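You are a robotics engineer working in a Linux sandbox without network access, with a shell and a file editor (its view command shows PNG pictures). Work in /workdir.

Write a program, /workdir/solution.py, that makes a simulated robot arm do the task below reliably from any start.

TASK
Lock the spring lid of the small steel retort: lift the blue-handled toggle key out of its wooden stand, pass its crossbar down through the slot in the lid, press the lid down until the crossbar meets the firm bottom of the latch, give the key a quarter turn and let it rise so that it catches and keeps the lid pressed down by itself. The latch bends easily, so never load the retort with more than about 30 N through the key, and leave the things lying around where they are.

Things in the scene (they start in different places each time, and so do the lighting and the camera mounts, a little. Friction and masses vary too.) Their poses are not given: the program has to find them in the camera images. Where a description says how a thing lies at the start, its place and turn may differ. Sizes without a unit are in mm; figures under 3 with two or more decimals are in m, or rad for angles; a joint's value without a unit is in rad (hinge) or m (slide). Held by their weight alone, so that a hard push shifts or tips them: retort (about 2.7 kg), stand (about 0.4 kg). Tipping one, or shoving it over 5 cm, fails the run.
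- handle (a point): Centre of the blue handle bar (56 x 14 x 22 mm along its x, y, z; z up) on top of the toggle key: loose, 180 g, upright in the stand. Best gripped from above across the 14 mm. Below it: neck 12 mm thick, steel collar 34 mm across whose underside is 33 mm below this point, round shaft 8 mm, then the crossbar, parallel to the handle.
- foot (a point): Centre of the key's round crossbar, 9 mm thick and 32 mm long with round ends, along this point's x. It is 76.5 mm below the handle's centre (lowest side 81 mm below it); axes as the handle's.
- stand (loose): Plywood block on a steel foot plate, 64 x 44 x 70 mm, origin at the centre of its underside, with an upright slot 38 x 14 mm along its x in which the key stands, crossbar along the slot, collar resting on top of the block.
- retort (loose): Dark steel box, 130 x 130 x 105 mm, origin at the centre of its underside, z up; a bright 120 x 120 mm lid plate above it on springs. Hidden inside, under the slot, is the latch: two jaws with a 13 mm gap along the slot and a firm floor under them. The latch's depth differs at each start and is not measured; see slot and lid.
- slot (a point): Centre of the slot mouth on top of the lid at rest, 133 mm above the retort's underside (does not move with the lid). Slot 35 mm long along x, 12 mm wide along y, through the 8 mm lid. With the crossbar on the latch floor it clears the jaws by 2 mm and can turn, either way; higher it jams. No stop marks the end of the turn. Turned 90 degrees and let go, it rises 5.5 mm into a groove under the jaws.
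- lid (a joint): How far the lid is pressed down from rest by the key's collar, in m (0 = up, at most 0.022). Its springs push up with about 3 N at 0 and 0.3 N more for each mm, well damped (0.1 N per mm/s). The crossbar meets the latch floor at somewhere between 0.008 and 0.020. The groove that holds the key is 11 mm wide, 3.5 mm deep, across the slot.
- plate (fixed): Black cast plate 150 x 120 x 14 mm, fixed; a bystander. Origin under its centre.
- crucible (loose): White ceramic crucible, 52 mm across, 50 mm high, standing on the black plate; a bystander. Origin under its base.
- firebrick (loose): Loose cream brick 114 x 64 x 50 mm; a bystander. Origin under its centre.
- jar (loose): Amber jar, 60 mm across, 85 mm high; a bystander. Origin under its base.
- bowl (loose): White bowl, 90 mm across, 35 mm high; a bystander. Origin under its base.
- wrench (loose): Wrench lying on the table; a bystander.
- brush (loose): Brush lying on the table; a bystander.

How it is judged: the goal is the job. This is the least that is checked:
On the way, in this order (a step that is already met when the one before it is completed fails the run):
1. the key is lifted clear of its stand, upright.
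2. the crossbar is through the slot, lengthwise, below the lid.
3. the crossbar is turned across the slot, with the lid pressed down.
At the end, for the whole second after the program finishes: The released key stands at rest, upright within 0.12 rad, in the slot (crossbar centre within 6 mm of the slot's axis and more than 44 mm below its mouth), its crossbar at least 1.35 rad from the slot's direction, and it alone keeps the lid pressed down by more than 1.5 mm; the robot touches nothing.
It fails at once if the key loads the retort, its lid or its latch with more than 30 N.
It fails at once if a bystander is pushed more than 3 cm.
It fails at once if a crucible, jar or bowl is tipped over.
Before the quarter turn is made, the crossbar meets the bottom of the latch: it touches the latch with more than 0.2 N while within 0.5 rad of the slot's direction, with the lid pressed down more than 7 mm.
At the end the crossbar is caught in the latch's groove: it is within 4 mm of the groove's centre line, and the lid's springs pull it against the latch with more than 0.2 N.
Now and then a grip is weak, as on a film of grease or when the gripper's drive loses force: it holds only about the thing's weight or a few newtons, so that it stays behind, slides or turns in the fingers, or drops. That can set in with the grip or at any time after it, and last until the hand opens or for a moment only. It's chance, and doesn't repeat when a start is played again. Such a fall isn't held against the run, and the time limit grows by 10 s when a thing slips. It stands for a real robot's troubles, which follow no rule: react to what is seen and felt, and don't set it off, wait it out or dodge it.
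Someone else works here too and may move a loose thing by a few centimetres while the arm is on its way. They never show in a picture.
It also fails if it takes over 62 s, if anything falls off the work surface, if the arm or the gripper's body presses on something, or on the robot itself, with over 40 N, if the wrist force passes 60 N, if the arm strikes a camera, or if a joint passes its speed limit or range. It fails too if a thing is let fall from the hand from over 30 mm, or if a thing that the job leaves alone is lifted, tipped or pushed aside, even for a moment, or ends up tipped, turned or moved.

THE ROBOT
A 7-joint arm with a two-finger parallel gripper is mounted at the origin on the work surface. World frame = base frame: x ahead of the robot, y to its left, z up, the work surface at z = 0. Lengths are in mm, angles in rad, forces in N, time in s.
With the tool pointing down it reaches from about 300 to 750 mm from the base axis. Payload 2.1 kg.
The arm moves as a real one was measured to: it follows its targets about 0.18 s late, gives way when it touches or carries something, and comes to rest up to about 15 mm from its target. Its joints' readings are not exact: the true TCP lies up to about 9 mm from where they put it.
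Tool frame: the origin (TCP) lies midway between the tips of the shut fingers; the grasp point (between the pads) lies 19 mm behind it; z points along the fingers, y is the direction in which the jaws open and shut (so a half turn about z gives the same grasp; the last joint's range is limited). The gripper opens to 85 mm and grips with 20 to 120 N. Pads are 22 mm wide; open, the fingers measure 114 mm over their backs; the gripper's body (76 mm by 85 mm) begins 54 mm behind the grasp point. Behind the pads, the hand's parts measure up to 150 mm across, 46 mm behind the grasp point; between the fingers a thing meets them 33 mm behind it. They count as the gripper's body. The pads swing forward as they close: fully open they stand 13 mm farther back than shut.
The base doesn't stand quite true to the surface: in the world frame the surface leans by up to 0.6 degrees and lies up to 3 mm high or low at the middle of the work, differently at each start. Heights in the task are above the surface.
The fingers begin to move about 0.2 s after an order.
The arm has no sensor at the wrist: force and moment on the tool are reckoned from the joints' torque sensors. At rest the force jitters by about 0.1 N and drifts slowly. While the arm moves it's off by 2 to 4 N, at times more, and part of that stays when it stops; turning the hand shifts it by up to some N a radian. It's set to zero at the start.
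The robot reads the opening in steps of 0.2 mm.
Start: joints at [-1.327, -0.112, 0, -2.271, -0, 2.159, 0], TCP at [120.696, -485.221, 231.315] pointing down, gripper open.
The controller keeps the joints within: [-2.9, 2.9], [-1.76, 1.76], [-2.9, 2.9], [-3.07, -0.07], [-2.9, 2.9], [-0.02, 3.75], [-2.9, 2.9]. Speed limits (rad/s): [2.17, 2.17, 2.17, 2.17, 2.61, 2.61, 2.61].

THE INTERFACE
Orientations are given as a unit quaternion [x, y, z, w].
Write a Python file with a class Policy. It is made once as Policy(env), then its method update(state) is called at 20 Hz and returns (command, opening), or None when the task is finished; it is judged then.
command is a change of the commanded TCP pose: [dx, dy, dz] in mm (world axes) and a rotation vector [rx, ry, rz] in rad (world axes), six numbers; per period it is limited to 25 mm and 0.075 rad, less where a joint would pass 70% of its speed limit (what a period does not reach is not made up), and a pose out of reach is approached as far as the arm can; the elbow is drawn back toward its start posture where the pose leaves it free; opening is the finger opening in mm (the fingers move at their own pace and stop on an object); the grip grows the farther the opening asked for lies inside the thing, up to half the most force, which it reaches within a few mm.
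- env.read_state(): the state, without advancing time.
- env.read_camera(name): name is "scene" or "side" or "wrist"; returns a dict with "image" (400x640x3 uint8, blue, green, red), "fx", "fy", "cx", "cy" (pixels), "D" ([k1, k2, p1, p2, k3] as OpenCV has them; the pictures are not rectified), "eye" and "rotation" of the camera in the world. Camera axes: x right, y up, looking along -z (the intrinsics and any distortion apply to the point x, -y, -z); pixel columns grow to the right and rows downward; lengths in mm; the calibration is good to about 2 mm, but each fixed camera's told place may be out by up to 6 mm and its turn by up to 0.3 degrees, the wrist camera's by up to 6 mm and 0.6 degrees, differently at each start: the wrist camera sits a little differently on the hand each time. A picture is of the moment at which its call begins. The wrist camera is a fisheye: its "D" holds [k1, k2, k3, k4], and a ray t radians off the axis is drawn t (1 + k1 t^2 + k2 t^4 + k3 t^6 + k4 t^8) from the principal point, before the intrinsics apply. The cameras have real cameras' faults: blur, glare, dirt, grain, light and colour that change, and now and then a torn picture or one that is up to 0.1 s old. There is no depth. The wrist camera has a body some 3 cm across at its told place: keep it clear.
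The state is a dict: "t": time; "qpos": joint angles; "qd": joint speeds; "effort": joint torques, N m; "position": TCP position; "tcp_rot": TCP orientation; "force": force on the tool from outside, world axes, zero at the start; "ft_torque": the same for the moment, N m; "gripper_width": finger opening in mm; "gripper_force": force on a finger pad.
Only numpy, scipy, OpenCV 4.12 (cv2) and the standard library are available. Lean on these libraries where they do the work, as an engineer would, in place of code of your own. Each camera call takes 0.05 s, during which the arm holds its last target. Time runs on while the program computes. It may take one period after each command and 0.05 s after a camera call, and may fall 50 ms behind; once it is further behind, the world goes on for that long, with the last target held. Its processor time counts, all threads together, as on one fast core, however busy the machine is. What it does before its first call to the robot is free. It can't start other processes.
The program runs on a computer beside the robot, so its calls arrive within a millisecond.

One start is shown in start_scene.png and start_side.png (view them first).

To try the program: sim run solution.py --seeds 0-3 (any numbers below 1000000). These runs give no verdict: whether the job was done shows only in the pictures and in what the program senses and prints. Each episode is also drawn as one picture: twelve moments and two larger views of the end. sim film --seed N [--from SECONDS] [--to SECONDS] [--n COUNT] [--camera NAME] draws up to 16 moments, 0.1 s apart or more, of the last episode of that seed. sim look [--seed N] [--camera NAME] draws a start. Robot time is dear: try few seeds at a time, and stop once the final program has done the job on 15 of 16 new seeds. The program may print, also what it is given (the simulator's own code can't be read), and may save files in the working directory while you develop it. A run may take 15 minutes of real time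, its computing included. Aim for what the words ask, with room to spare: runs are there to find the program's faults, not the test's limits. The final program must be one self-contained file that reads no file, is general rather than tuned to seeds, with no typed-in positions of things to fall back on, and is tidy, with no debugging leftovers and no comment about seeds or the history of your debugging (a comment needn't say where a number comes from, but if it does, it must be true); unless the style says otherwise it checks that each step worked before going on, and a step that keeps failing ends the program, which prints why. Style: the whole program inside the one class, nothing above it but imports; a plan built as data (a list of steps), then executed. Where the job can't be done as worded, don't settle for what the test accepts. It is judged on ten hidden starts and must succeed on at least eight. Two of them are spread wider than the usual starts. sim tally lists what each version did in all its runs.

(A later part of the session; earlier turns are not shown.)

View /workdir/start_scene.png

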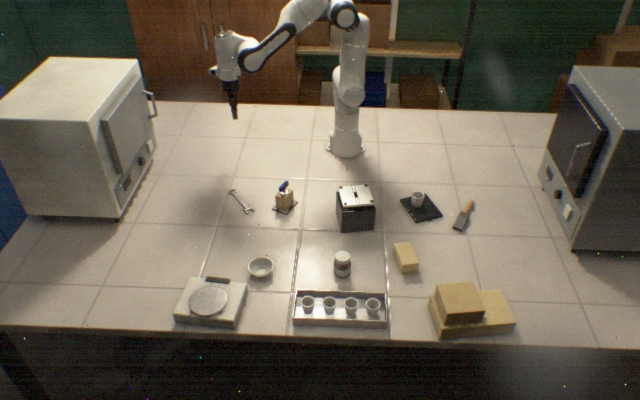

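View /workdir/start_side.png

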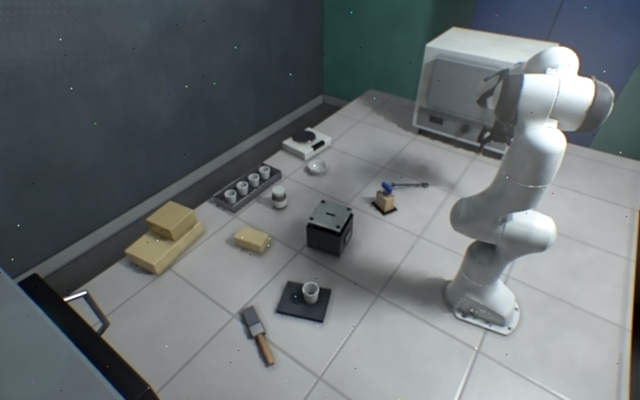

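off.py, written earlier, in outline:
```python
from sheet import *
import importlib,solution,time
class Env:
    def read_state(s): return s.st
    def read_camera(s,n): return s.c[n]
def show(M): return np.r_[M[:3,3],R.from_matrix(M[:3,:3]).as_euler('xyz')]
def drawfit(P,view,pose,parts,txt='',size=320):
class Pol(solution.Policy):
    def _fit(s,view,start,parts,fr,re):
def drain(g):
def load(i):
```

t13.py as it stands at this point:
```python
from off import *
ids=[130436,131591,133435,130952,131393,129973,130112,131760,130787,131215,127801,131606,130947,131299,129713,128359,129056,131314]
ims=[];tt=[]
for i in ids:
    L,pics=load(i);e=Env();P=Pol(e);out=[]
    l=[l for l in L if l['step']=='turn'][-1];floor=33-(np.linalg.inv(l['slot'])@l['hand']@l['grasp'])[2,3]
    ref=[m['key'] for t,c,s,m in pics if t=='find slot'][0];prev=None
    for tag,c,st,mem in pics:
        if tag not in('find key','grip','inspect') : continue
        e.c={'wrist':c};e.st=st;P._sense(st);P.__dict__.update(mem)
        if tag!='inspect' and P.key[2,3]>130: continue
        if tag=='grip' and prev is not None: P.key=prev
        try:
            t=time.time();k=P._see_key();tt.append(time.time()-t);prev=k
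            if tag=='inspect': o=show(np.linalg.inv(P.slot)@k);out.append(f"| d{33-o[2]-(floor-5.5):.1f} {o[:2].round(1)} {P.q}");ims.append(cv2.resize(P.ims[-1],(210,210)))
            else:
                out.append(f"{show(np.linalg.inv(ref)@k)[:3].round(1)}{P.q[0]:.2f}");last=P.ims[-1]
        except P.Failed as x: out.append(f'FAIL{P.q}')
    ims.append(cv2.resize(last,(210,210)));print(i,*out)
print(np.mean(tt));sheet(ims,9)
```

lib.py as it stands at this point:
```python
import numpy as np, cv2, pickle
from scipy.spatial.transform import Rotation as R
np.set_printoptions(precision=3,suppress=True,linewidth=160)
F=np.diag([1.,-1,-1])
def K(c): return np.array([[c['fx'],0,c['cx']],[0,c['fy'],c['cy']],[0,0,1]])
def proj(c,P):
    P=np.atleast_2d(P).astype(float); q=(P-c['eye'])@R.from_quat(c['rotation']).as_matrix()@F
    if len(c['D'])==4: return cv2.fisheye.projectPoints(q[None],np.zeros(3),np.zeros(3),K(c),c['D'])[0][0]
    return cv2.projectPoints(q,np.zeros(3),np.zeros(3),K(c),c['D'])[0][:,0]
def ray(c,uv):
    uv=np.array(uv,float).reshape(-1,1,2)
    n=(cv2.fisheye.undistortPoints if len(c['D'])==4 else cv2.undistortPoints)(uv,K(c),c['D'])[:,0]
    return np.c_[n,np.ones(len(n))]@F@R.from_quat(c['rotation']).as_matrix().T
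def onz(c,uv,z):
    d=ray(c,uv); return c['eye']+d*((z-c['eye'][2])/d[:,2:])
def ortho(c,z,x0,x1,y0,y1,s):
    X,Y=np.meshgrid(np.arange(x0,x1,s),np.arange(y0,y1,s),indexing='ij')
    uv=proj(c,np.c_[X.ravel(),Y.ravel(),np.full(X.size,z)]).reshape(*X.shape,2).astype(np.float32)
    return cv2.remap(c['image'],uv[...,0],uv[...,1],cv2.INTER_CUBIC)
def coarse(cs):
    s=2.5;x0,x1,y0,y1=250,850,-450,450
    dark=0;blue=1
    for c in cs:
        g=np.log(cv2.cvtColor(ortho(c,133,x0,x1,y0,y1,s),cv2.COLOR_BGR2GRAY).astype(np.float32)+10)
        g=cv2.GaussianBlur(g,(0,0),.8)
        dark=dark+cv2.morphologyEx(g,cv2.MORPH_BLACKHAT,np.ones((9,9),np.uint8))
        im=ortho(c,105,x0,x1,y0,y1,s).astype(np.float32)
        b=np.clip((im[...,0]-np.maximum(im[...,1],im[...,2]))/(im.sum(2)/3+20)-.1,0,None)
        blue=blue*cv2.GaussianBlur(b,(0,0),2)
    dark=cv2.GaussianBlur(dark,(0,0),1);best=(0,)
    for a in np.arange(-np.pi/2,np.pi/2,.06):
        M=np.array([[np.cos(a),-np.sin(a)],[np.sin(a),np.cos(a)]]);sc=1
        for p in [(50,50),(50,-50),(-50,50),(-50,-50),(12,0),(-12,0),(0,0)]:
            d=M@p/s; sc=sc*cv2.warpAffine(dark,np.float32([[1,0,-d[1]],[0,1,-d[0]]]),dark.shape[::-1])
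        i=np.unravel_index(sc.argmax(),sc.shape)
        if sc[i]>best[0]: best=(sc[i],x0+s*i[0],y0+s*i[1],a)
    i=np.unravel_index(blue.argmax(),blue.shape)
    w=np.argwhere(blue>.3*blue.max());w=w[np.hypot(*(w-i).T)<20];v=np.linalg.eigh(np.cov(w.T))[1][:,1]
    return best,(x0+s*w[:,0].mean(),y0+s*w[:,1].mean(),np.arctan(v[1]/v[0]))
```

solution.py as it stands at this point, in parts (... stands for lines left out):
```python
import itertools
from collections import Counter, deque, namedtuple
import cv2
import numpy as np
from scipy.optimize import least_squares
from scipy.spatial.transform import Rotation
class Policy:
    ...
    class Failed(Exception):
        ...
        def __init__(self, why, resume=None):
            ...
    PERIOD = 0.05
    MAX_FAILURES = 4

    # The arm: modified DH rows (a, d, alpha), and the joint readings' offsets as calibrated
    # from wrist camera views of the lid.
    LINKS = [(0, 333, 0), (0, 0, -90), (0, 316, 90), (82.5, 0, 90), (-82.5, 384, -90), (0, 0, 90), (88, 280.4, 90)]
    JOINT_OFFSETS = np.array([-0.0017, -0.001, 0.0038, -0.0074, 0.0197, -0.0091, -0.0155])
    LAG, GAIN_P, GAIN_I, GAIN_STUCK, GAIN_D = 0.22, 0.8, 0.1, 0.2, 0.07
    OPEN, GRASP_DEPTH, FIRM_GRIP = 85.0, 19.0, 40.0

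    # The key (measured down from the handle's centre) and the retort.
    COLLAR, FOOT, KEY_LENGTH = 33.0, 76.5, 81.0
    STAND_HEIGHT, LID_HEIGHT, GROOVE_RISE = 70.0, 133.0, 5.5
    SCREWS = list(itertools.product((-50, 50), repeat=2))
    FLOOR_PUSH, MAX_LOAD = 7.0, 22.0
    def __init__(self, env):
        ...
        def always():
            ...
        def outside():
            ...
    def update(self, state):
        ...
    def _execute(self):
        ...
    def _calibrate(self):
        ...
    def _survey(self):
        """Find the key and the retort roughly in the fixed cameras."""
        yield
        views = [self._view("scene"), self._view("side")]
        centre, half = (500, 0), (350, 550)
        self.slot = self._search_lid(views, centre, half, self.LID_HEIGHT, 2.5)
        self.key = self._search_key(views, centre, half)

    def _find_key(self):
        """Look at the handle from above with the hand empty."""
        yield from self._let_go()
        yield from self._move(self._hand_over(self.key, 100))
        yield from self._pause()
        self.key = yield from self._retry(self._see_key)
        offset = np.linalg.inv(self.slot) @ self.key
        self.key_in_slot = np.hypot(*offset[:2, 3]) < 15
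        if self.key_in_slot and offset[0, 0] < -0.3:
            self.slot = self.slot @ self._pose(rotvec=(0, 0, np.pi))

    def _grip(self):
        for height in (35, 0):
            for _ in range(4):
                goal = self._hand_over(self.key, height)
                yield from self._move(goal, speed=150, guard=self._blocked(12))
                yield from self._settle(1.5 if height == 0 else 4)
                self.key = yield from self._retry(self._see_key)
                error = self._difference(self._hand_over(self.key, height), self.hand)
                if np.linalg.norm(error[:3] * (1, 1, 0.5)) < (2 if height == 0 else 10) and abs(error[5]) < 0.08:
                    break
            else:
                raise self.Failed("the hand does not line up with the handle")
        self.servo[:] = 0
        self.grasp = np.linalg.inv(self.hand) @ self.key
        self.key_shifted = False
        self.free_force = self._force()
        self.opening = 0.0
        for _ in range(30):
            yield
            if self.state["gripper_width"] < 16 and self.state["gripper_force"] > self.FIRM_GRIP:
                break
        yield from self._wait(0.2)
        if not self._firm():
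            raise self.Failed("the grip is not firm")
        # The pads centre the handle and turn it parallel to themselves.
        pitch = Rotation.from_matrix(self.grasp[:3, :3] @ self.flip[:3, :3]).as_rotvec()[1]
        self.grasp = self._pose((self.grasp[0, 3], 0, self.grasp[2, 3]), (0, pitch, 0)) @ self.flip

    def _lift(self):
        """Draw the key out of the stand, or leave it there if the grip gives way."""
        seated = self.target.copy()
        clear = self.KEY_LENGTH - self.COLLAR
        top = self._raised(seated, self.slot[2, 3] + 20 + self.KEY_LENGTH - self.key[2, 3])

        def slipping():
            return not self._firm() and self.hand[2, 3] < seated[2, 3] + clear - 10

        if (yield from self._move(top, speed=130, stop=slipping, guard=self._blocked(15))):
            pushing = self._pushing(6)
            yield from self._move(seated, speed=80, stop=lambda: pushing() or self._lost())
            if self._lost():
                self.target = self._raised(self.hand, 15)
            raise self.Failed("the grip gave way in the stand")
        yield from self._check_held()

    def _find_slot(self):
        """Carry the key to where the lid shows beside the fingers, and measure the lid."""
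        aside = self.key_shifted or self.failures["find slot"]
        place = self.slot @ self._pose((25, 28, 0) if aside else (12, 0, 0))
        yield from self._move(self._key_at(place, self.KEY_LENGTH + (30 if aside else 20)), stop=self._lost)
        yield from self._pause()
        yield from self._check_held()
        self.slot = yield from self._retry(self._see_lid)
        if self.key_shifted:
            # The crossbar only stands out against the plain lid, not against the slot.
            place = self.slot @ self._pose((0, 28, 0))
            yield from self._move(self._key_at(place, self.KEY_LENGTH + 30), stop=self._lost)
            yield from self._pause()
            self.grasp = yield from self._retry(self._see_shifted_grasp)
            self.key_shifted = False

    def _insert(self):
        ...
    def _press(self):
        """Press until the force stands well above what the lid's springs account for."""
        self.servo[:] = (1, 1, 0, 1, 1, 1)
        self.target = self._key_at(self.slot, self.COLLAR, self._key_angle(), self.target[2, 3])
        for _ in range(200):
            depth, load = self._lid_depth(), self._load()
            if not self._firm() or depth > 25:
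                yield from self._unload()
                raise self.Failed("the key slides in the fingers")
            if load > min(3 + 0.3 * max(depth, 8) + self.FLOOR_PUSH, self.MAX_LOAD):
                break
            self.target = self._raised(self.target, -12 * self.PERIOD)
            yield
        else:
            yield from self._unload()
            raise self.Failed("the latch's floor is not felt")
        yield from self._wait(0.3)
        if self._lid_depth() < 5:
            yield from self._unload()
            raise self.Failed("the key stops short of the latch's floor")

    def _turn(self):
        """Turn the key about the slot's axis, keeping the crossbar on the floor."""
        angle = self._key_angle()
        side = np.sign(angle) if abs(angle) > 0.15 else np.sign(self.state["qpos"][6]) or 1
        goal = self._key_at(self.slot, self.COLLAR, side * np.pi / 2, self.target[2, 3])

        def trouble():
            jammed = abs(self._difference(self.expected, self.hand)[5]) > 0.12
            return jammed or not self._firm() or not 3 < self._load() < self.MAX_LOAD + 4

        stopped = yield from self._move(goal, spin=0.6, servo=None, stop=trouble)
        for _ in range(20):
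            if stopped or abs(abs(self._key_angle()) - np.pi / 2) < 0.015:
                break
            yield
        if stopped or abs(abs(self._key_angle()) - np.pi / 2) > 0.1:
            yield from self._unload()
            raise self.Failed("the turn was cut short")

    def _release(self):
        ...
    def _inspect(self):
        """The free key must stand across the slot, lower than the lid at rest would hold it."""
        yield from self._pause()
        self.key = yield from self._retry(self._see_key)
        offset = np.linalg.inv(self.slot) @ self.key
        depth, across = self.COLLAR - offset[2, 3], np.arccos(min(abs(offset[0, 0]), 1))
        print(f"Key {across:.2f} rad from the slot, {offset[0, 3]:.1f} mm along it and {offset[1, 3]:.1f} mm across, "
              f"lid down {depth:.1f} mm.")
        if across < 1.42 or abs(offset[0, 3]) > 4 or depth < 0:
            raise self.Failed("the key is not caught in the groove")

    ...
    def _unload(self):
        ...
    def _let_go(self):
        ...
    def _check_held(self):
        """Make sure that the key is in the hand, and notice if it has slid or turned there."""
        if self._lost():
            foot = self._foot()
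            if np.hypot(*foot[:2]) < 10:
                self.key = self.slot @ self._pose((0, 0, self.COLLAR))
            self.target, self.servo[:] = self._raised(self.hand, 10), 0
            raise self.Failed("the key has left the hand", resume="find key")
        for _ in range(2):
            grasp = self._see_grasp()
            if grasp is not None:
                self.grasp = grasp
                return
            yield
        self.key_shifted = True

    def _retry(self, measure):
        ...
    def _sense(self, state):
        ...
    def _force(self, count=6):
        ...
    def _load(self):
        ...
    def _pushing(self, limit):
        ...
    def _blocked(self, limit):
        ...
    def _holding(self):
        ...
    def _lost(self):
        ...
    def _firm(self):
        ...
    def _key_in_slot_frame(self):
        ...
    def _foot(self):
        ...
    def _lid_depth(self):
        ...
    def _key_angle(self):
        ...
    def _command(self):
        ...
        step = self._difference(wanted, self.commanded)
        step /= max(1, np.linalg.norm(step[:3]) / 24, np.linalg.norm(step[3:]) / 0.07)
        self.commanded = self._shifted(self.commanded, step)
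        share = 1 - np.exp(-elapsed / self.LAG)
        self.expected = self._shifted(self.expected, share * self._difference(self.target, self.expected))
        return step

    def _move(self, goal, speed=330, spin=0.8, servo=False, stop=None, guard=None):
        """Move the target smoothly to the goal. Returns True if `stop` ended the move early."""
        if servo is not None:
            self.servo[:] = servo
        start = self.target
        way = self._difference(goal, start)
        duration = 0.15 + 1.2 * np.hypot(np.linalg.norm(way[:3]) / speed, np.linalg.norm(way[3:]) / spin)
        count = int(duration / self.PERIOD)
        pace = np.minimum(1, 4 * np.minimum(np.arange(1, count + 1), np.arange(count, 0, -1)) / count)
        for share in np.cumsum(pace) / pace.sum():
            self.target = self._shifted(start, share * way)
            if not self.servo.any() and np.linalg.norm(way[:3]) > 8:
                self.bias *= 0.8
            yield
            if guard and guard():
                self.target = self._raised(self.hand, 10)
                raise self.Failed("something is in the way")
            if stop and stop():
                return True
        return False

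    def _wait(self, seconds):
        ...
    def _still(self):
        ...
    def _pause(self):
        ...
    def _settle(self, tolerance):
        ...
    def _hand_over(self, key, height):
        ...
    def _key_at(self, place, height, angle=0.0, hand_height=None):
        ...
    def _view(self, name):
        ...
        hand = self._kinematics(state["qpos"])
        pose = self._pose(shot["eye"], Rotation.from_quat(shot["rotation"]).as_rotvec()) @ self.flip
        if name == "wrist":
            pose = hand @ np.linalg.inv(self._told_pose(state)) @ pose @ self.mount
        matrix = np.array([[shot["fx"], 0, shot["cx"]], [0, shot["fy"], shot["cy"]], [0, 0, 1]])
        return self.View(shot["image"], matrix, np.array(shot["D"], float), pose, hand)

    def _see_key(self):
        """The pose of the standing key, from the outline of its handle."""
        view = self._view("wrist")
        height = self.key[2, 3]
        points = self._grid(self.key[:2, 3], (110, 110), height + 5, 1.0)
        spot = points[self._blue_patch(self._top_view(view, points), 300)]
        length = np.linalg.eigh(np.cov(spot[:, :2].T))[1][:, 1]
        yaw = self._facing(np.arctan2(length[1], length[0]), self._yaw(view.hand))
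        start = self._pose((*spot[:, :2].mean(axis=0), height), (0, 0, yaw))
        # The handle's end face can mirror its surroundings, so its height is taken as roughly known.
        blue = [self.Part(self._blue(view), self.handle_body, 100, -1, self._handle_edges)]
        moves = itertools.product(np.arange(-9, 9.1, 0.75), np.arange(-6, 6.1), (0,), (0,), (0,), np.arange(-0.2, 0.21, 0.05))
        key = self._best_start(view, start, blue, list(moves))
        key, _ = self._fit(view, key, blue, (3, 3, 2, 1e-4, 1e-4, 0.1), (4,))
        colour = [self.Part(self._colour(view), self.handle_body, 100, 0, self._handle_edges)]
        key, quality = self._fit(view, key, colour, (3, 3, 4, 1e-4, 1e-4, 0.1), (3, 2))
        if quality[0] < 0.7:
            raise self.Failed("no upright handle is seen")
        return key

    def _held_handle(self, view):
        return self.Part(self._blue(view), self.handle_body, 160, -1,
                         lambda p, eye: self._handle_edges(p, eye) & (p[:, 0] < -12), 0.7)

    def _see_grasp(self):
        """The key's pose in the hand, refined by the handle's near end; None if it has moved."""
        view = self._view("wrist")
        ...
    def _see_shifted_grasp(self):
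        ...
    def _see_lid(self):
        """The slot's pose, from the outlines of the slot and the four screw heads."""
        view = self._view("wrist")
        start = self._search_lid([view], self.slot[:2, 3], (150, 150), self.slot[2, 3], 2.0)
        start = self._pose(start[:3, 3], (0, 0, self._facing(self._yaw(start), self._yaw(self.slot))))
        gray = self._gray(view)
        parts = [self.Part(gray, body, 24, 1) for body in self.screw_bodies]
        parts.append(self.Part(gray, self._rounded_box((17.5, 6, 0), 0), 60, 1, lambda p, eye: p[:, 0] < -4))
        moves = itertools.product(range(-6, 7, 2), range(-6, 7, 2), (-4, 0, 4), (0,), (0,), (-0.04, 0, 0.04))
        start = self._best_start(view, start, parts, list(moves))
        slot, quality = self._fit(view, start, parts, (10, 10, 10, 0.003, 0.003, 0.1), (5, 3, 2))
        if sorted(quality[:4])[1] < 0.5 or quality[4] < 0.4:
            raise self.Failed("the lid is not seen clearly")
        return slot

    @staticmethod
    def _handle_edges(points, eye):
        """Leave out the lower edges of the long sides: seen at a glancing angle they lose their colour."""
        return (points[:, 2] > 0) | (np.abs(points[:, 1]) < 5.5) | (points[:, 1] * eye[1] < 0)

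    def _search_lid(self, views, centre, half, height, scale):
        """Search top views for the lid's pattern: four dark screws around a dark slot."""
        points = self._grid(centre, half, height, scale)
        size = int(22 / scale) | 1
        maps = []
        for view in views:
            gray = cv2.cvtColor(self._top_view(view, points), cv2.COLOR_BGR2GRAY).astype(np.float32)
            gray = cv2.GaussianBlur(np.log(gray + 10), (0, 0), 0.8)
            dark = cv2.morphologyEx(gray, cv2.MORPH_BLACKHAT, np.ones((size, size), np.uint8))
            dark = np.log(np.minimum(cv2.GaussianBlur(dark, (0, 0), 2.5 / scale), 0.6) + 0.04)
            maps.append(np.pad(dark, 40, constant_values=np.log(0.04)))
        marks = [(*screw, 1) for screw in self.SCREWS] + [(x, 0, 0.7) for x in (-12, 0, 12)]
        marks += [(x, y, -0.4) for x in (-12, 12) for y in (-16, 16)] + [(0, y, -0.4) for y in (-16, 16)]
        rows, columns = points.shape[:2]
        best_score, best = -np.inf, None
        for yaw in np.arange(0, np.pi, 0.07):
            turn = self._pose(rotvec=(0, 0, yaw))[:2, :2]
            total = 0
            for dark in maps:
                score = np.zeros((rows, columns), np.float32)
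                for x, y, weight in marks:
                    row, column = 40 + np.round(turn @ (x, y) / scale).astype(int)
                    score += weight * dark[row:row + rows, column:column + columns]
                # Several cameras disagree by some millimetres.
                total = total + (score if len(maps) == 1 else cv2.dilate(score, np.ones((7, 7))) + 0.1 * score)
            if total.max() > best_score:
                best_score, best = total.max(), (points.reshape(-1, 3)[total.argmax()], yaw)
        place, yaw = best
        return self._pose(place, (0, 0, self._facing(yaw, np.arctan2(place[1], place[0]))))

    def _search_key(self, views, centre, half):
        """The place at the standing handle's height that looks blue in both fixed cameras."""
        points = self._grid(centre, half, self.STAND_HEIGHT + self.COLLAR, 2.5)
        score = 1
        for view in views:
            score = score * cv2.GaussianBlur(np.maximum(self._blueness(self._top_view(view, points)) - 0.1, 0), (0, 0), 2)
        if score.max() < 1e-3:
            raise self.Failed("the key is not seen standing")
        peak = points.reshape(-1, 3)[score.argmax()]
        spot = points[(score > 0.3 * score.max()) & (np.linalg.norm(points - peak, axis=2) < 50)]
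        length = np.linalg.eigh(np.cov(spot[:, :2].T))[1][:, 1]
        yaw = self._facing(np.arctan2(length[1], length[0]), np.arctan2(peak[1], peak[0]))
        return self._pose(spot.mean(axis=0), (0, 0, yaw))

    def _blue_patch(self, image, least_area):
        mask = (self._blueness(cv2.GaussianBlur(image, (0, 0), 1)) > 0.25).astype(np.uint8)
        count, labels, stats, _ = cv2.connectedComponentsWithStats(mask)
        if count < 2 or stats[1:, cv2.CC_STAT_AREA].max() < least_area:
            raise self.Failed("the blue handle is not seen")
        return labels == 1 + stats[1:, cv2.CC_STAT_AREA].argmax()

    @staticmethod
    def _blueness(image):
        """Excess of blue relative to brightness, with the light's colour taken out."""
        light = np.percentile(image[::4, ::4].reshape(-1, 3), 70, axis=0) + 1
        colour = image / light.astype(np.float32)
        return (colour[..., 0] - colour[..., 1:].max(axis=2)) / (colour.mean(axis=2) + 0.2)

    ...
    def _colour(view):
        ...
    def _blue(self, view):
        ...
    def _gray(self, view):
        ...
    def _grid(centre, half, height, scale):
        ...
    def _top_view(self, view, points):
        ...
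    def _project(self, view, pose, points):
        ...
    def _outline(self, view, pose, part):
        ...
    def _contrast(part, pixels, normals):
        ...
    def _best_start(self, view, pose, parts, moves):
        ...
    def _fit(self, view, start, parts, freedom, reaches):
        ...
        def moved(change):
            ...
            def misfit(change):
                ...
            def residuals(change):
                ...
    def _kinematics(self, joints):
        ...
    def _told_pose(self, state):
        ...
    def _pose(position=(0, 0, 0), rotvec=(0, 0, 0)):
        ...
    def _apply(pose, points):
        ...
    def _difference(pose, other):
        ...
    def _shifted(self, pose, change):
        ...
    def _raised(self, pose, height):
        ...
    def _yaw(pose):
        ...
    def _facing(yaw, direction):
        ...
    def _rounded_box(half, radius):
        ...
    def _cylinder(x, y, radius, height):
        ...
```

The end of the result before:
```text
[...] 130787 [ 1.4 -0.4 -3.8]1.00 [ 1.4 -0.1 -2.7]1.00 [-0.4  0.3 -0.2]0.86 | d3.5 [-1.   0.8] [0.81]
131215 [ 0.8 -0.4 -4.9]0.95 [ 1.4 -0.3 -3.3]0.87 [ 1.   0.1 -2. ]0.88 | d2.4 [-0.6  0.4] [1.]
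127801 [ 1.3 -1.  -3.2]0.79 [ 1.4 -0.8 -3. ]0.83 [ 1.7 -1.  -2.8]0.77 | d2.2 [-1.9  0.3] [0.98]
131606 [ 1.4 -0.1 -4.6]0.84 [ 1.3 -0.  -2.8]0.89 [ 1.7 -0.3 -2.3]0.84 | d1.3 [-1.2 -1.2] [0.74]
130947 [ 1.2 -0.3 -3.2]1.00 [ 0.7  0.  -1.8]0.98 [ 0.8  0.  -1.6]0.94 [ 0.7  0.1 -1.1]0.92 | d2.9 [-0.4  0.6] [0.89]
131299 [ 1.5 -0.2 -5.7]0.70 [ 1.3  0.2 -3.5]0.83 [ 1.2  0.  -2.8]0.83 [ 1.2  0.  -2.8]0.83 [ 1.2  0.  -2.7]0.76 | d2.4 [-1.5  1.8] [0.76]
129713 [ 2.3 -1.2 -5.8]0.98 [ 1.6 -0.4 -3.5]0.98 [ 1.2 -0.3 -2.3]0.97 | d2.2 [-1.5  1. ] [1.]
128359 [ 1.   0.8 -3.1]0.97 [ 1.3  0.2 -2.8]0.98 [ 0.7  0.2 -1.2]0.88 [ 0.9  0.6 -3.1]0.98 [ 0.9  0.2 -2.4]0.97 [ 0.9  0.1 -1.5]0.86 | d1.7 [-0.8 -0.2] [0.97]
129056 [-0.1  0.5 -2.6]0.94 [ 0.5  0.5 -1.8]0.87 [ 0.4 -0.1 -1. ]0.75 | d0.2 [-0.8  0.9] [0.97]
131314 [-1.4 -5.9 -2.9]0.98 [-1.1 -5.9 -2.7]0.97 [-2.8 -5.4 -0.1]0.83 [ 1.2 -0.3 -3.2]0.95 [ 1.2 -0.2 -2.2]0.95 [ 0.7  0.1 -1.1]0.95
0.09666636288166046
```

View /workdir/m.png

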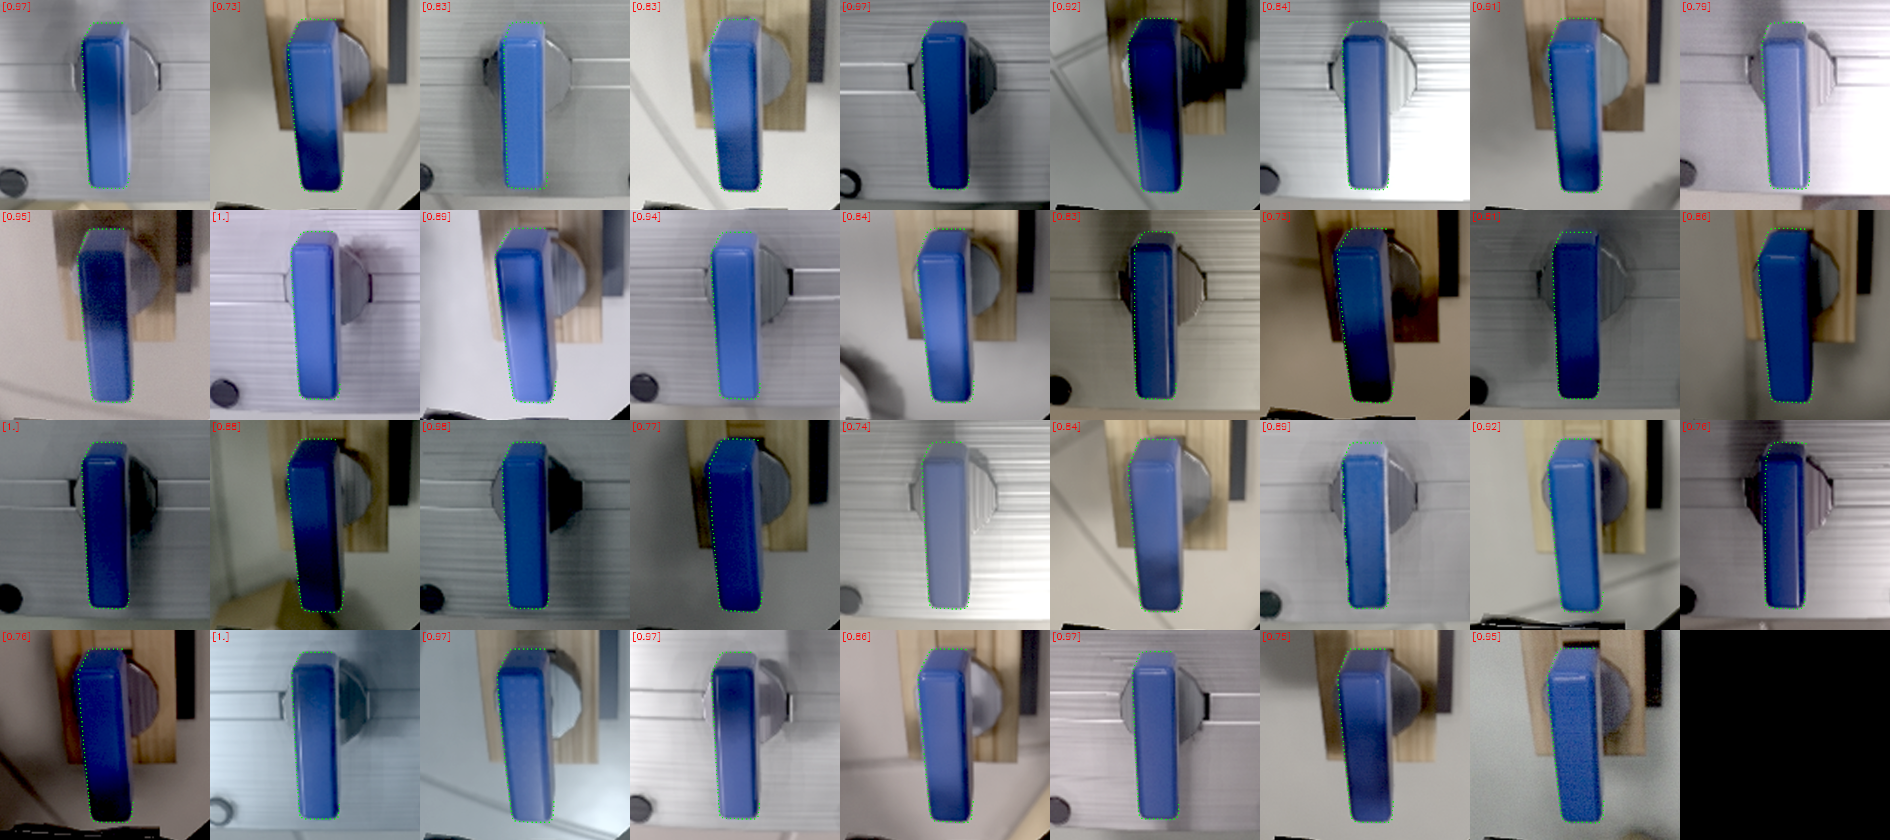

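```bash
cd /workdir; python3 - <<'E'
exec(open('ed.py').read())
between('''        # The handle's end face can mirror''','''            raise self.Failed("no upright''','''        # The handle's end face can mirror its surroundings, so its height is taken as roughly known.
        blue = self.Part(self._blue(view), self.handle_body, 100, -1, self._handle_edges, 0.7)
        colour = blue._replace(image=self._colour(view), contrast=0)
        moves = itertools.product(np.arange(-9, 9.1), np.arange(-6, 6.1), (0,), (0,), (0,), np.arange(-0.18, 0.19, 0.06))
        key = self._best_start(view, start, [blue], list(moves))
        key, _ = self._fit(view, key, [blue], (3, 3, 2, 1e-4, 1e-4, 0.1), (4,))
        key, quality = self._fit(view, key, [blue, colour], (3, 3, 4, 1e-4, 1e-4, 0.1), (3, 2))
        if max(quality) < 0.6:
''')
save()
E
sed -i 's/{P.q\[0\]:.2f}/{max(P.q):.2f}/' t13.py; python3 t13.py
```

```text
130436 [-0.4 -0.7 -0.1]0.97 [-0.3 -0.1  0.2]0.94 [ 0.  -0.  -0.1]0.94 | d-0.9 [-0. -1.] [0.84 0.95]
131591 [-0.7  0.9  1.7]0.97 [-0.1  0.4  0.1]0.95 [-0.1  0.   0.3]0.94 | d-0.0 [-1.9 -0.5] [0.98 0.45]
133435 [-0.2 -0.6  0.5]0.98 [ 0.1 -0.2 -0.4]1.00 [-0.   0.1 -0.1]0.92 | d-0.4 [-1.3 -0.7] [0.92 0.92]
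130952 [-0.8  0.5  0.2]0.97 [-0.1  0.3 -0.3]0.98 [-0.1  0.   0.1]0.89 | d-1.6 [-0.8 -1.7] [0.9  0.82]
131393 [-0.8 -0.6  0.7]0.93 [-0.1 -0.2 -0.2]0.94 [ 0.1 -0.  -0.2]0.95 | d-1.1 [ 0.5 -0.1] [0.97 0.83]
129973 [ 0.4 -0.7  0.6]0.98 [ 0.2 -0.3 -0.1]0.98 [ 0.   0.  -0.1]0.92 | d-1.1 [-0.8 -1.1] [0.94 0.98]
130112 [0.  0.  0.2]0.95 [ 0.1 -0.  -0.3]0.95 [-0.2  0.   0.4]0.91 | d-0.7 [ 0.2 -0.3] [0.92 0.92]
131760 [-0.3  0.9  0.2]0.94 [-0.1  0.3 -0.2]0.90 [-0.   0.  -0.1]0.86 | d-1.4 [-1.4 -0.9] [0.62 0.7 ]
130787 [ 0.  -0.3 -0.1]0.95 [ 0.1 -0.1 -0.4]0.94 [-0.1  0.   0.1]0.92 | d-1.8 [-2.4 -2. ] [0.86 0.35]
131215 [-0.7 -0.2 -0.5]0.93 [-0.2 -0.2  0.3]0.90 [-0.1  0.1  0. ]0.88 | d0.1 [-0.6 -0.7] [0.56 0.95]
127801 [ 0.1 -1.3  0. ]0.85 [ 0.1 -0.1 -0.2]0.83 [ 0.2 -0.1 -0.4]0.77 | d-0.4 [-2.   1.5] [0.86 0.94]
131606 [-0.2  0.2 -0.4]0.97 [ 0.1  0.  -0.4]0.95 [-0.1 -0.   0.3]0.89 | d-1.0 [-1.4 -2.1] [0.97 0.71]
130947 [-0.5 -0.3  1. ]0.97 [-0.3 -0.   0.4]0.98 [-0.2  0.   0.2]0.94 [-0.2  0.   0.3]0.92 | d-0.4 [-0.6 -1. ] [0.97 0.87]
131299 [ 0.1  0.1 -1.7]0.94 [-0.   0.5 -0.3]0.89 [ 0.2  0.  -0.7]0.84 [ 0.1 -0.  -0.5]0.78 [ 0.1  0.1 -0.5]0.78 | d0.1 [-2.   0.7] [0.83 0.54]
129713 [ 0.9 -0.6 -1.2]0.98 [ 0.4 -0.2 -0.8]0.94 [ 0.1 -0.1 -0.3]0.86 | d-0.2 [-1.5 -0. ] [0.76 0.97]
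128359 [-0.5  0.7  1. ]0.94 [ 0.1  0.3 -0.3]0.95 [-0.2  0.2  0.3]0.92 [-0.5  0.5  1. ]0.97 [-0.3  0.2  0.2]0.95 [-0.2  0.1  0.3]0.91 | d-1.1 [-0.8  1.1] [0.85 0.94]
129056 [-1.4  0.2  0.9]0.95 [-0.5  0.1  0.4]0.95 [-0.4 -0.1  0.5]0.89 | d-2.0 [-0.8  1.9] [0.92 0.94]
131314 [-3. -6.  1.]0.98 [-2.4 -5.8 -0.2]0.97 [-2.7 -5.6  0.3]0.92 [-0.3 -0.4  0.8]0.97 [-0.2 -0.1  0.3]0.92 [-0.2  0.1  0.4]0.97
0.06605561971664428
```

```bash
cd /workdir; python3 - <<'E'
exec(open('ed.py').read())
rep('''        self.slot = self._search_lid(views, centre, half, self.LID_HEIGHT, 2.5)
        self.key = self._search_key(views, centre, half)
''','''        self.key = self._reachable(self._search_key(views, centre, half), self.hand)
        self.slot = self._reachable(self._search_lid(views, centre, half, self.LID_HEIGHT, 2.5), self.key)
''')
rep('''        place, yaw = best
        return self._pose(place, (0, 0, self._facing(yaw, np.arctan2(place[1], place[0]))))
''','''        return best
''')
rep("total.max(), (points.reshape(-1, 3)[total.argmax()], yaw)","total.max(), self._pose(points.reshape(-1, 3)[total.argmax()], (0, 0, yaw))")
rep('''        spot = points[(score > 0.3 * score.max()) & (np.linalg.norm(points - peak, axis=2) < 50)]
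        length = np.linalg.eigh(np.cov(spot[:, :2].T))[1][:, 1]
        yaw = self._facing(np.arctan2(length[1], length[0]), np.arctan2(peak[1], peak[0]))
        return self._pose(spot.mean(axis=0), (0, 0, yaw))
''','''        return self._patch_pose(points[(score > 0.3 * score.max()) & (np.linalg.norm(points - peak, axis=2) < 50)])
''')
between("    def _see_key","    def _held_handle",'''    def _see_key(self):
        """The pose of the standing key. In the slot, the springs may have raised it since it was let go."""
        view = self._view("wrist")
        heights = [self.key[2, 3]] + [self.slot[2, 3] + self.COLLAR] * self.key_in_slot
        key, quality = max((self._fit_handle(view, height) for height in heights), key=lambda fit: sum(fit[1]))
        if max(quality) < 0.6:
            raise self.Failed("no upright handle is seen")
        return key

    def _fit_handle(self, view, height):
        """Fit the handle near a given height: its end face can mirror the lid and so mislead a free fit."""
        points = self._grid(self.key[:2, 3], (110, 110), height + 5, 1.0)
        patch = self._patch_pose(points[self._blue_patch(self._top_view(view, points), 300)])
        start = self._raised(self._facing(patch, self._yaw(view.hand)), -5)
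        blue = self.Part(self._blue(view), self.handle_body, 100, -1, self._handle_edges, 0.7)
        colour = blue._replace(image=self._colour(view), contrast=0)
        moves = itertools.product(range(-9, 10), range(-6, 7), (0,), (0,), (0,), np.arange(-0.18, 0.19, 0.06))
        key = self._best_start(view, start, [blue], list(moves))
        key, _ = self._fit(view, key, [blue], (3, 3, 2, 1e-4, 1e-4, 0.1), (4,))
        return self._fit(view, key, [blue, colour], (3, 3, 4, 1e-4, 1e-4, 0.1), (3, 2))

''')
rep('''        start = self._pose(start[:3, 3], (0, 0, self._facing(self._yaw(start), self._yaw(self.slot))))
''','''        start = self._facing(start, self._yaw(self.slot))
''')
between('''    @staticmethod
    def _facing''','''    @staticmethod
    def _rounded_box''','''    def _facing(self, pose, yaw):
        """The pose, or its equivalent half a turn on, whichever points nearer the yaw."""
        return pose if np.cos(self._yaw(pose) - yaw) >= 0 else pose @ self._pose(rotvec=(0, 0, np.pi))

    def _reachable(self, pose, previous):
        """The equivalent pose that suits both the last joint's range and the turn from the previous pose."""
        return self._facing(pose, (np.arctan2(pose[1, 3], pose[0, 3]) + self._yaw(previous)) / 2)

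    def _patch_pose(self, points):
        """The centre of a level patch of points, with x along its length."""
        length = np.linalg.eigh(np.cov(points[:, :2].T))[1][:, 1]
        return self._pose(points.mean(axis=0), (0, 0, np.arctan2(length[1], length[0])))

''')
rep('''        self.key_in_slot = np.hypot(*offset[:2, 3]) < 15
''','''        self.key_in_slot = bool(np.hypot(*offset[:2, 3]) < 15)
''')
between("    def _lift","    def _find_slot",'''    def _lift(self):
        """Draw the key out of the stand, or leave it there if the grip gives way."""
        seated = self.target
        top = self._raised(seated, self.slot[2, 3] + 20 + self.KEY_LENGTH - self.key[2, 3])
        jammed = self._blocked(15)

        def trouble():
            in_stand = self.hand[2, 3] - seated[2, 3] < self.KEY_LENGTH - self.COLLAR - 10
            return jammed() or self._lost() or (in_stand and not self._firm())

        if (yield from self._move(top, speed=130, stop=trouble)):
            self.target = self._raised(seated, self.hand[2, 3] - seated[2, 3])
            pushing = self._pushing(7)
            yield from self._move(seated, speed=80, stop=lambda: pushing() or self._lost())
            yield from self._wait(0 if self._lost() else 0.2)
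            self.target = self._raised(self.hand, 10 if self._lost() else 0)
            raise self.Failed("the key did not come out of the stand with the hand")
        yield from self._check_held()

''')
rep('''                yield from self._move(goal, speed=150, guard=self._blocked(12))
''','''                if (yield from self._move(goal, speed=150, stop=self._blocked(12))):
                    self.target = self._raised(self.hand, 10)
                    raise self.Failed("something is in the way")
''')
rep("servo=False, stop=None, guard=None):\n        \"\"\"Move the target smoothly to the goal. Returns True if `stop` ended the move early.\"\"\"",
 "servo=False, stop=None):\n        \"\"\"Move the target smoothly to the goal. Returns True if `stop` ended the move early.\n\n        `servo` says which of the six axes are servoed on the way.\n        \"\"\"")
rep('''        if servo is not None:
            self.servo[:] = servo
''','''        self.servo[:] = servo
''')
rep("servo=None, stop=trouble","servo=self.YIELDING, stop=trouble")
rep("self.servo[:] = (1, 1, 0, 1, 1, 1)","self.servo[:] = self.YIELDING")
rep("    OPEN, GRASP_DEPTH","    YIELDING = (1, 1, 0, 1, 1, 1)  # servo every axis but the height, where the arm acts as a soft spring\n    OPEN, GRASP_DEPTH")
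rep('''            if guard and guard():
                self.target = self._raised(self.hand, 10)
                raise self.Failed("something is in the way")
''','')
rep('''            if load > min(3 + 0.3 * max(depth, 8) + self.FLOOR_PUSH, self.MAX_LOAD):
''','''            stalled = self.history[0][1][2, 3] - self.hand[2, 3] < 0.5
            if load > self.MAX_LOAD or (stalled and load > 3 + 0.3 * max(depth, 8) + self.FLOOR_PUSH):
''')
rep("self._lid_depth() < 5:","self._lid_depth() < 6.5:")
rep("if across < 1.42 or abs(offset[0, 3]) > 4 or depth < 0:","if across < 1.42 or np.hypot(*offset[:2, 3]) > 4.5 or not 0 < depth < 18:")
rep('''            if np.hypot(*foot[:2]) < 10:
                self.key = self.slot @ self._pose((0, 0, self.COLLAR))
''','''            if np.hypot(*foot[:2]) < 10:  # it may have dropped into the slot
                self.key = self.slot @ self._pose((0, 0, self.COLLAR))
''')
save()
E
cat > t14.py <<'E'
from off import *
import glob
for f in sorted(glob.glob('d/r_*.pkl')):
    i=f[4:-4];L,pics=load(i);e=Env();P=Pol(e);e.c=dict(zip(('wrist','scene','side'),[p[1] for p in pics[:3]]));e.st=pics[0][2];P._sense(e.st)
    drain(P._calibrate());q=P.q;drain(P._survey());views=[P._view('scene'),P._view('side')]
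    pts=P._grid((500,0),(350,550),103,2.5);b=[cv2.GaussianBlur(np.maximum(P._blueness(P._top_view(v,pts))-.1,0),(0,0),2) for v in views];sc=b[0]*b[1]
    far=np.linalg.norm(pts-P.key[:3,3],axis=2)>60
    k=[m['key'] for t,c,s,m in pics if t=='grip'][0];s=[m['slot'] for t,c,s,m in pics if t=='insert'][0]
    print(i,q,show(P.key)[[0,1,5]].round(2),show(P.slot)[[0,1,5]].round(2),'peak %.3f other %.4f'%(sc.max(),sc[far].max()),(show(k)-show(P.key))[[0,1,2,5]].round(2),(show(s)-show(P.slot))[[0,1,2,5]].round(2))
E
python3 t14.py; python3 t13.py | grep -c FAIL;  python3 t13.py | sed 's/\[.*|//'
cat > inj.py <<'E'

_Rec=Policy
class Policy(_Rec):
    MODE=__MODE__
    def _see_lid(s):
        r=super()._see_lid()
        if s.MODE=='miss' and s.stepname=='insert' and not s.failures['insert']: r=r@s._pose((0,7,0))
        return r
    def _reachable(s,pose,prev):
        r=super()._reachable(pose,prev)
        if s.MODE=='turned' and prev is s.hand:
            return s._facing(pose,-2.3) if s._yaw(r)>0.3 else r
        return r
    def update(s,st):
        st=dict(st)
        if s.MODE=='miss' and s.stepname=='turn' and not s.failures['turn'] and abs(s._key_angle())>.5: st['gripper_force']=10.
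        if s.MODE=='drop' and s.stepname=='press' and not s.failures['press'] and s._lid_depth()>8: st['gripper_force']=10.
        r=super().update(st)
        if s.MODE=='drop' and s.stepname=='insert' and not s.failures['insert'] and s._foot()[2]<-14: return r[0],30.
        return r
E
for m in miss:20 drop:21; do (cat solution.py rec.py; sed "s/__MODE__/'${m%:*}'/" inj.py) > dev.py; sim run dev.py --seeds ${m#*:}; done
```

```text
127801 [1. 1.] [ 598.67 -283.73   -0.12] [657.5   70.     0.42] peak 0.132 other 0.0000 [ 0.82 -3.1   0.17  0.01] [-0.18 -3.48  0.41  0.02]
128359 [0.96 1.  ] [658.05 178.58  -0.2 ] [680.   -47.5    0.28] peak 0.073 other 0.0000 [-0.03  2.51 -0.46  0.04] [-5.75  4.32  0.66  0.01]
129056 [1. 1.] [495.76 343.7    0.44] [570.    20.     0.28] peak 0.129 other 0.0000 [ 2.98 -9.6  -2.21  0.06] [  0.51 -12.18  -0.    -0.  ]
129713 [0.93 1.  ] [ 449.17 -331.23    0.32] [492.5  -12.5   -0.27] peak 0.095 other 0.0000 [ 1.9  -7.91 -2.54  0.06] [ 4.65 -5.51  1.51 -0.  ]
129973 [0.93 0.96] [503.3  244.67  -0.23] [577.5   15.    -0.41] peak 0.101 other 0.0000 [ 5.98 -8.51 -0.89  0.04] [ 1.05 -5.89 -1.7  -0.05]
130112 [0.93 1.  ] [ 588.02 -230.55    0.37] [692.5   22.5   -0.13] peak 0.035 other 0.0000 [-2.89 -2.67  2.91  0.05] [14.07 -4.56  3.72 -0.02]
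130436 [0.87 0.98] [ 539.08 -165.08    0.37] [645.    57.5   -0.34] peak 0.136 other 0.0000 [ 2.15 -8.22 -0.43  0.04] [-1.52 -7.75  2.09 -0.01]
130787 [0.98 0.98] [468.99 346.77   0.02] [485.    85.    -0.41] peak 0.129 other 0.0001 [-0.46 -9.53  1.47  0.07] [-2.95 -9.4   2.28 -0.01]
130947 [0.91 1.  ] [ 466.51 -235.77   -0.39] [527.5   50.    -0.41] peak 0.024 other 0.0000 [ 6.11  3.2   2.6  -0.01] [11.37 -3.75  3.52 -0.01]
130952 [1. 1.] [ 579.24 -258.61   -0.61] [637.5   25.    -0.27] peak 0.208 other 0.0000 [ 2.22 -3.74 -1.27  0.02] [-16.79 -27.81   0.63   0.03]
131215 [0.98 0.83] [579.94 277.5   -0.07] [647.5   25.    -0.41] peak 0.097 other 0.0000 [-1.1  -3.02  1.59  0.12] [-0.47 -0.63  1.72 -0.03]
131299 [1.   0.93] [388.57 315.15  -0.49] [510.   75.   -0.2] peak 0.111 other 0.0000 [ 2.37  4.11  0.96 -0.05] [ 0.4   1.43  0.65 -0.01]
131314 [1. 1.] [517.38 241.63  -0.18] [542.5  -65.    -0.13] peak 0.036 other 0.0000 [-0.14 -0.38  2.93 -0.03] [-1.26  2.8   3.64  0.  ]
131393 [1.   0.98] [598.53 343.91   0.16] [675.    45.     0.35] peak 0.128 other 0.0000 [ 0.7  -6.39 -0.91  0.1 ] [-1.13 -4.1   1.28  0.01]
131591 [0.89 1.  ] [373.21 228.85  -0.43] [430.   -75.    -0.48] peak 0.044 other 0.0000 [-3.33  4.89 -4.14 -0.01] [-1.8   3.22 -2.42  0.01]
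131606 [0.96 1.  ] [ 586.25 -275.65   -0.55] [642.5  -27.5   -0.41] peak 0.200 other 0.0000 [ -7.37 -11.66  -3.73   0.02] [-4.58 -9.09  0.46  0.  ]
131760 [0.98 1.  ] [519.03 265.27   0.07] [632.5  -42.5   -0.13] peak 0.108 other 0.0000 [-0.84  2.44  4.58  0.05] [-3.88  1.85  2.06 -0.  ]
133435 [0.87 0.91] [ 572.2  -276.12   -0.49] [582.5   27.5   -0.34] peak 0.110 other 0.0000 [-7.31 -3.25  2.09  0.03] [-9.04 -2.9   1.92  0.02]
0
130436  d-0.9 [-0. -1.] [0.84 0.95]
131591  d-0.0 [-1.9 -0.5] [0.98 0.45]
133435  d-0.4 [-1.3 -0.7] [0.92 0.92]
130952  d-1.6 [-0.8 -1.7] [0.9  0.82]
131393  d-1.1 [ 0.5 -0.1] [0.97 0.83]
129973  d-1.1 [-0.8 -1.1] [0.94 0.98]
130112  d-0.7 [ 0.2 -0.3] [0.92 0.92]
131760  d-1.4 [-1.4 -0.9] [0.62 0.7 ]
130787  d-1.8 [-2.4 -2. ] [0.86 0.35]
131215  d0.1 [-0.6 -0.7] [0.56 0.95]
127801  d-0.4 [-2.   1.5] [0.86 0.94]
131606  d-1.0 [-1.4 -2.1] [0.97 0.71]
130947  d-0.4 [-0.6 -1. ] [0.97 0.87]
131299  d0.1 [-2.   0.7] [0.83 0.54]
129713  d-0.2 [-1.5 -0. ] [0.76 0.97]
128359  d-1.1 [-0.8  1.1] [0.85 0.94]
129056  d-2.0 [-0.8  1.9] [0.92 0.94]
131314 [-3. -6.  1.]0.98 [-2.4 -5.8 -0.2]0.97 [-2.7 -5.6  0.4]0.91 [-0.3 -0.4  0.8]0.97 [-0.2 -0.1  0.3]0.92 [-0.2  0.1  0.4]0.97
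0.06016578078269959
seed 20: ran (45.23 s, 0.33 s of it while the program computed)
  peaks (forces smoothed over 0.04 s; joint_speed as a share of its limit): {'wrist_N': 16.97, 'joint_speed': 0.28}; upsets: ['retort was moved 26 mm at 2.9 s']
  printed:
    15.3 s: 'insert' failed: the crossbar is caught -0 mm below the slot's mouth
      [weak at 26.15 in turn z=137]
    29.1 s: 'turn' failed: the turn was cut short
    Key 1.55 rad from the slot, -2.7 mm along it and 0.7 mm across, lid down 7.7 mm.
    43.8 s: the lid is locked.
    id 133875 calibrate@0.0 survey@0.1 find key@0.1 grip@4.8 lift@8.2 find slot@9.6 insert@11.2 find slot@15.3 insert@16.9 press@20.9 turn@24.7 find key@29.1 grip@30.8 press@34.3 turn@37.0 release@39.5 inspect@43.4
seed 20 drawn, picture: /workdir/pics/film_25_20.png
1 run
seed 21: ran (42.23 s, 0.63 s of it while the program computed)
  peaks (forces smoothed over 0.04 s; joint_speed as a share of its limit): {'wrist_N': 15.5, 'joint_speed': 0.37}
  printed:
      [weak at 14.15 in insert z=177]
    14.2 s: 'insert' failed: the key has left the hand
      [weak at 20.85 in press z=146]
    22.4 s: 'press' failed: the key slides in the fingers
    Key 1.56 rad from the slot, -0.5 mm along it and -1.0 mm across, lid down 9.3 mm.
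    40.8 s: the lid is locked.
    id 131797 calibrate@0.0 survey@0.1 find key@0.1 grip@4.6 lift@8.2 find slot@9.6 insert@11.5 find key@14.2 grip@15.6 press@19.2 find key@22.4 grip@24.1 press@28.8 turn@33.0 release@36.5 inspect@40.5
seed 21 drawn, picture: /workdir/pics/film_26_21.png
1 run
```

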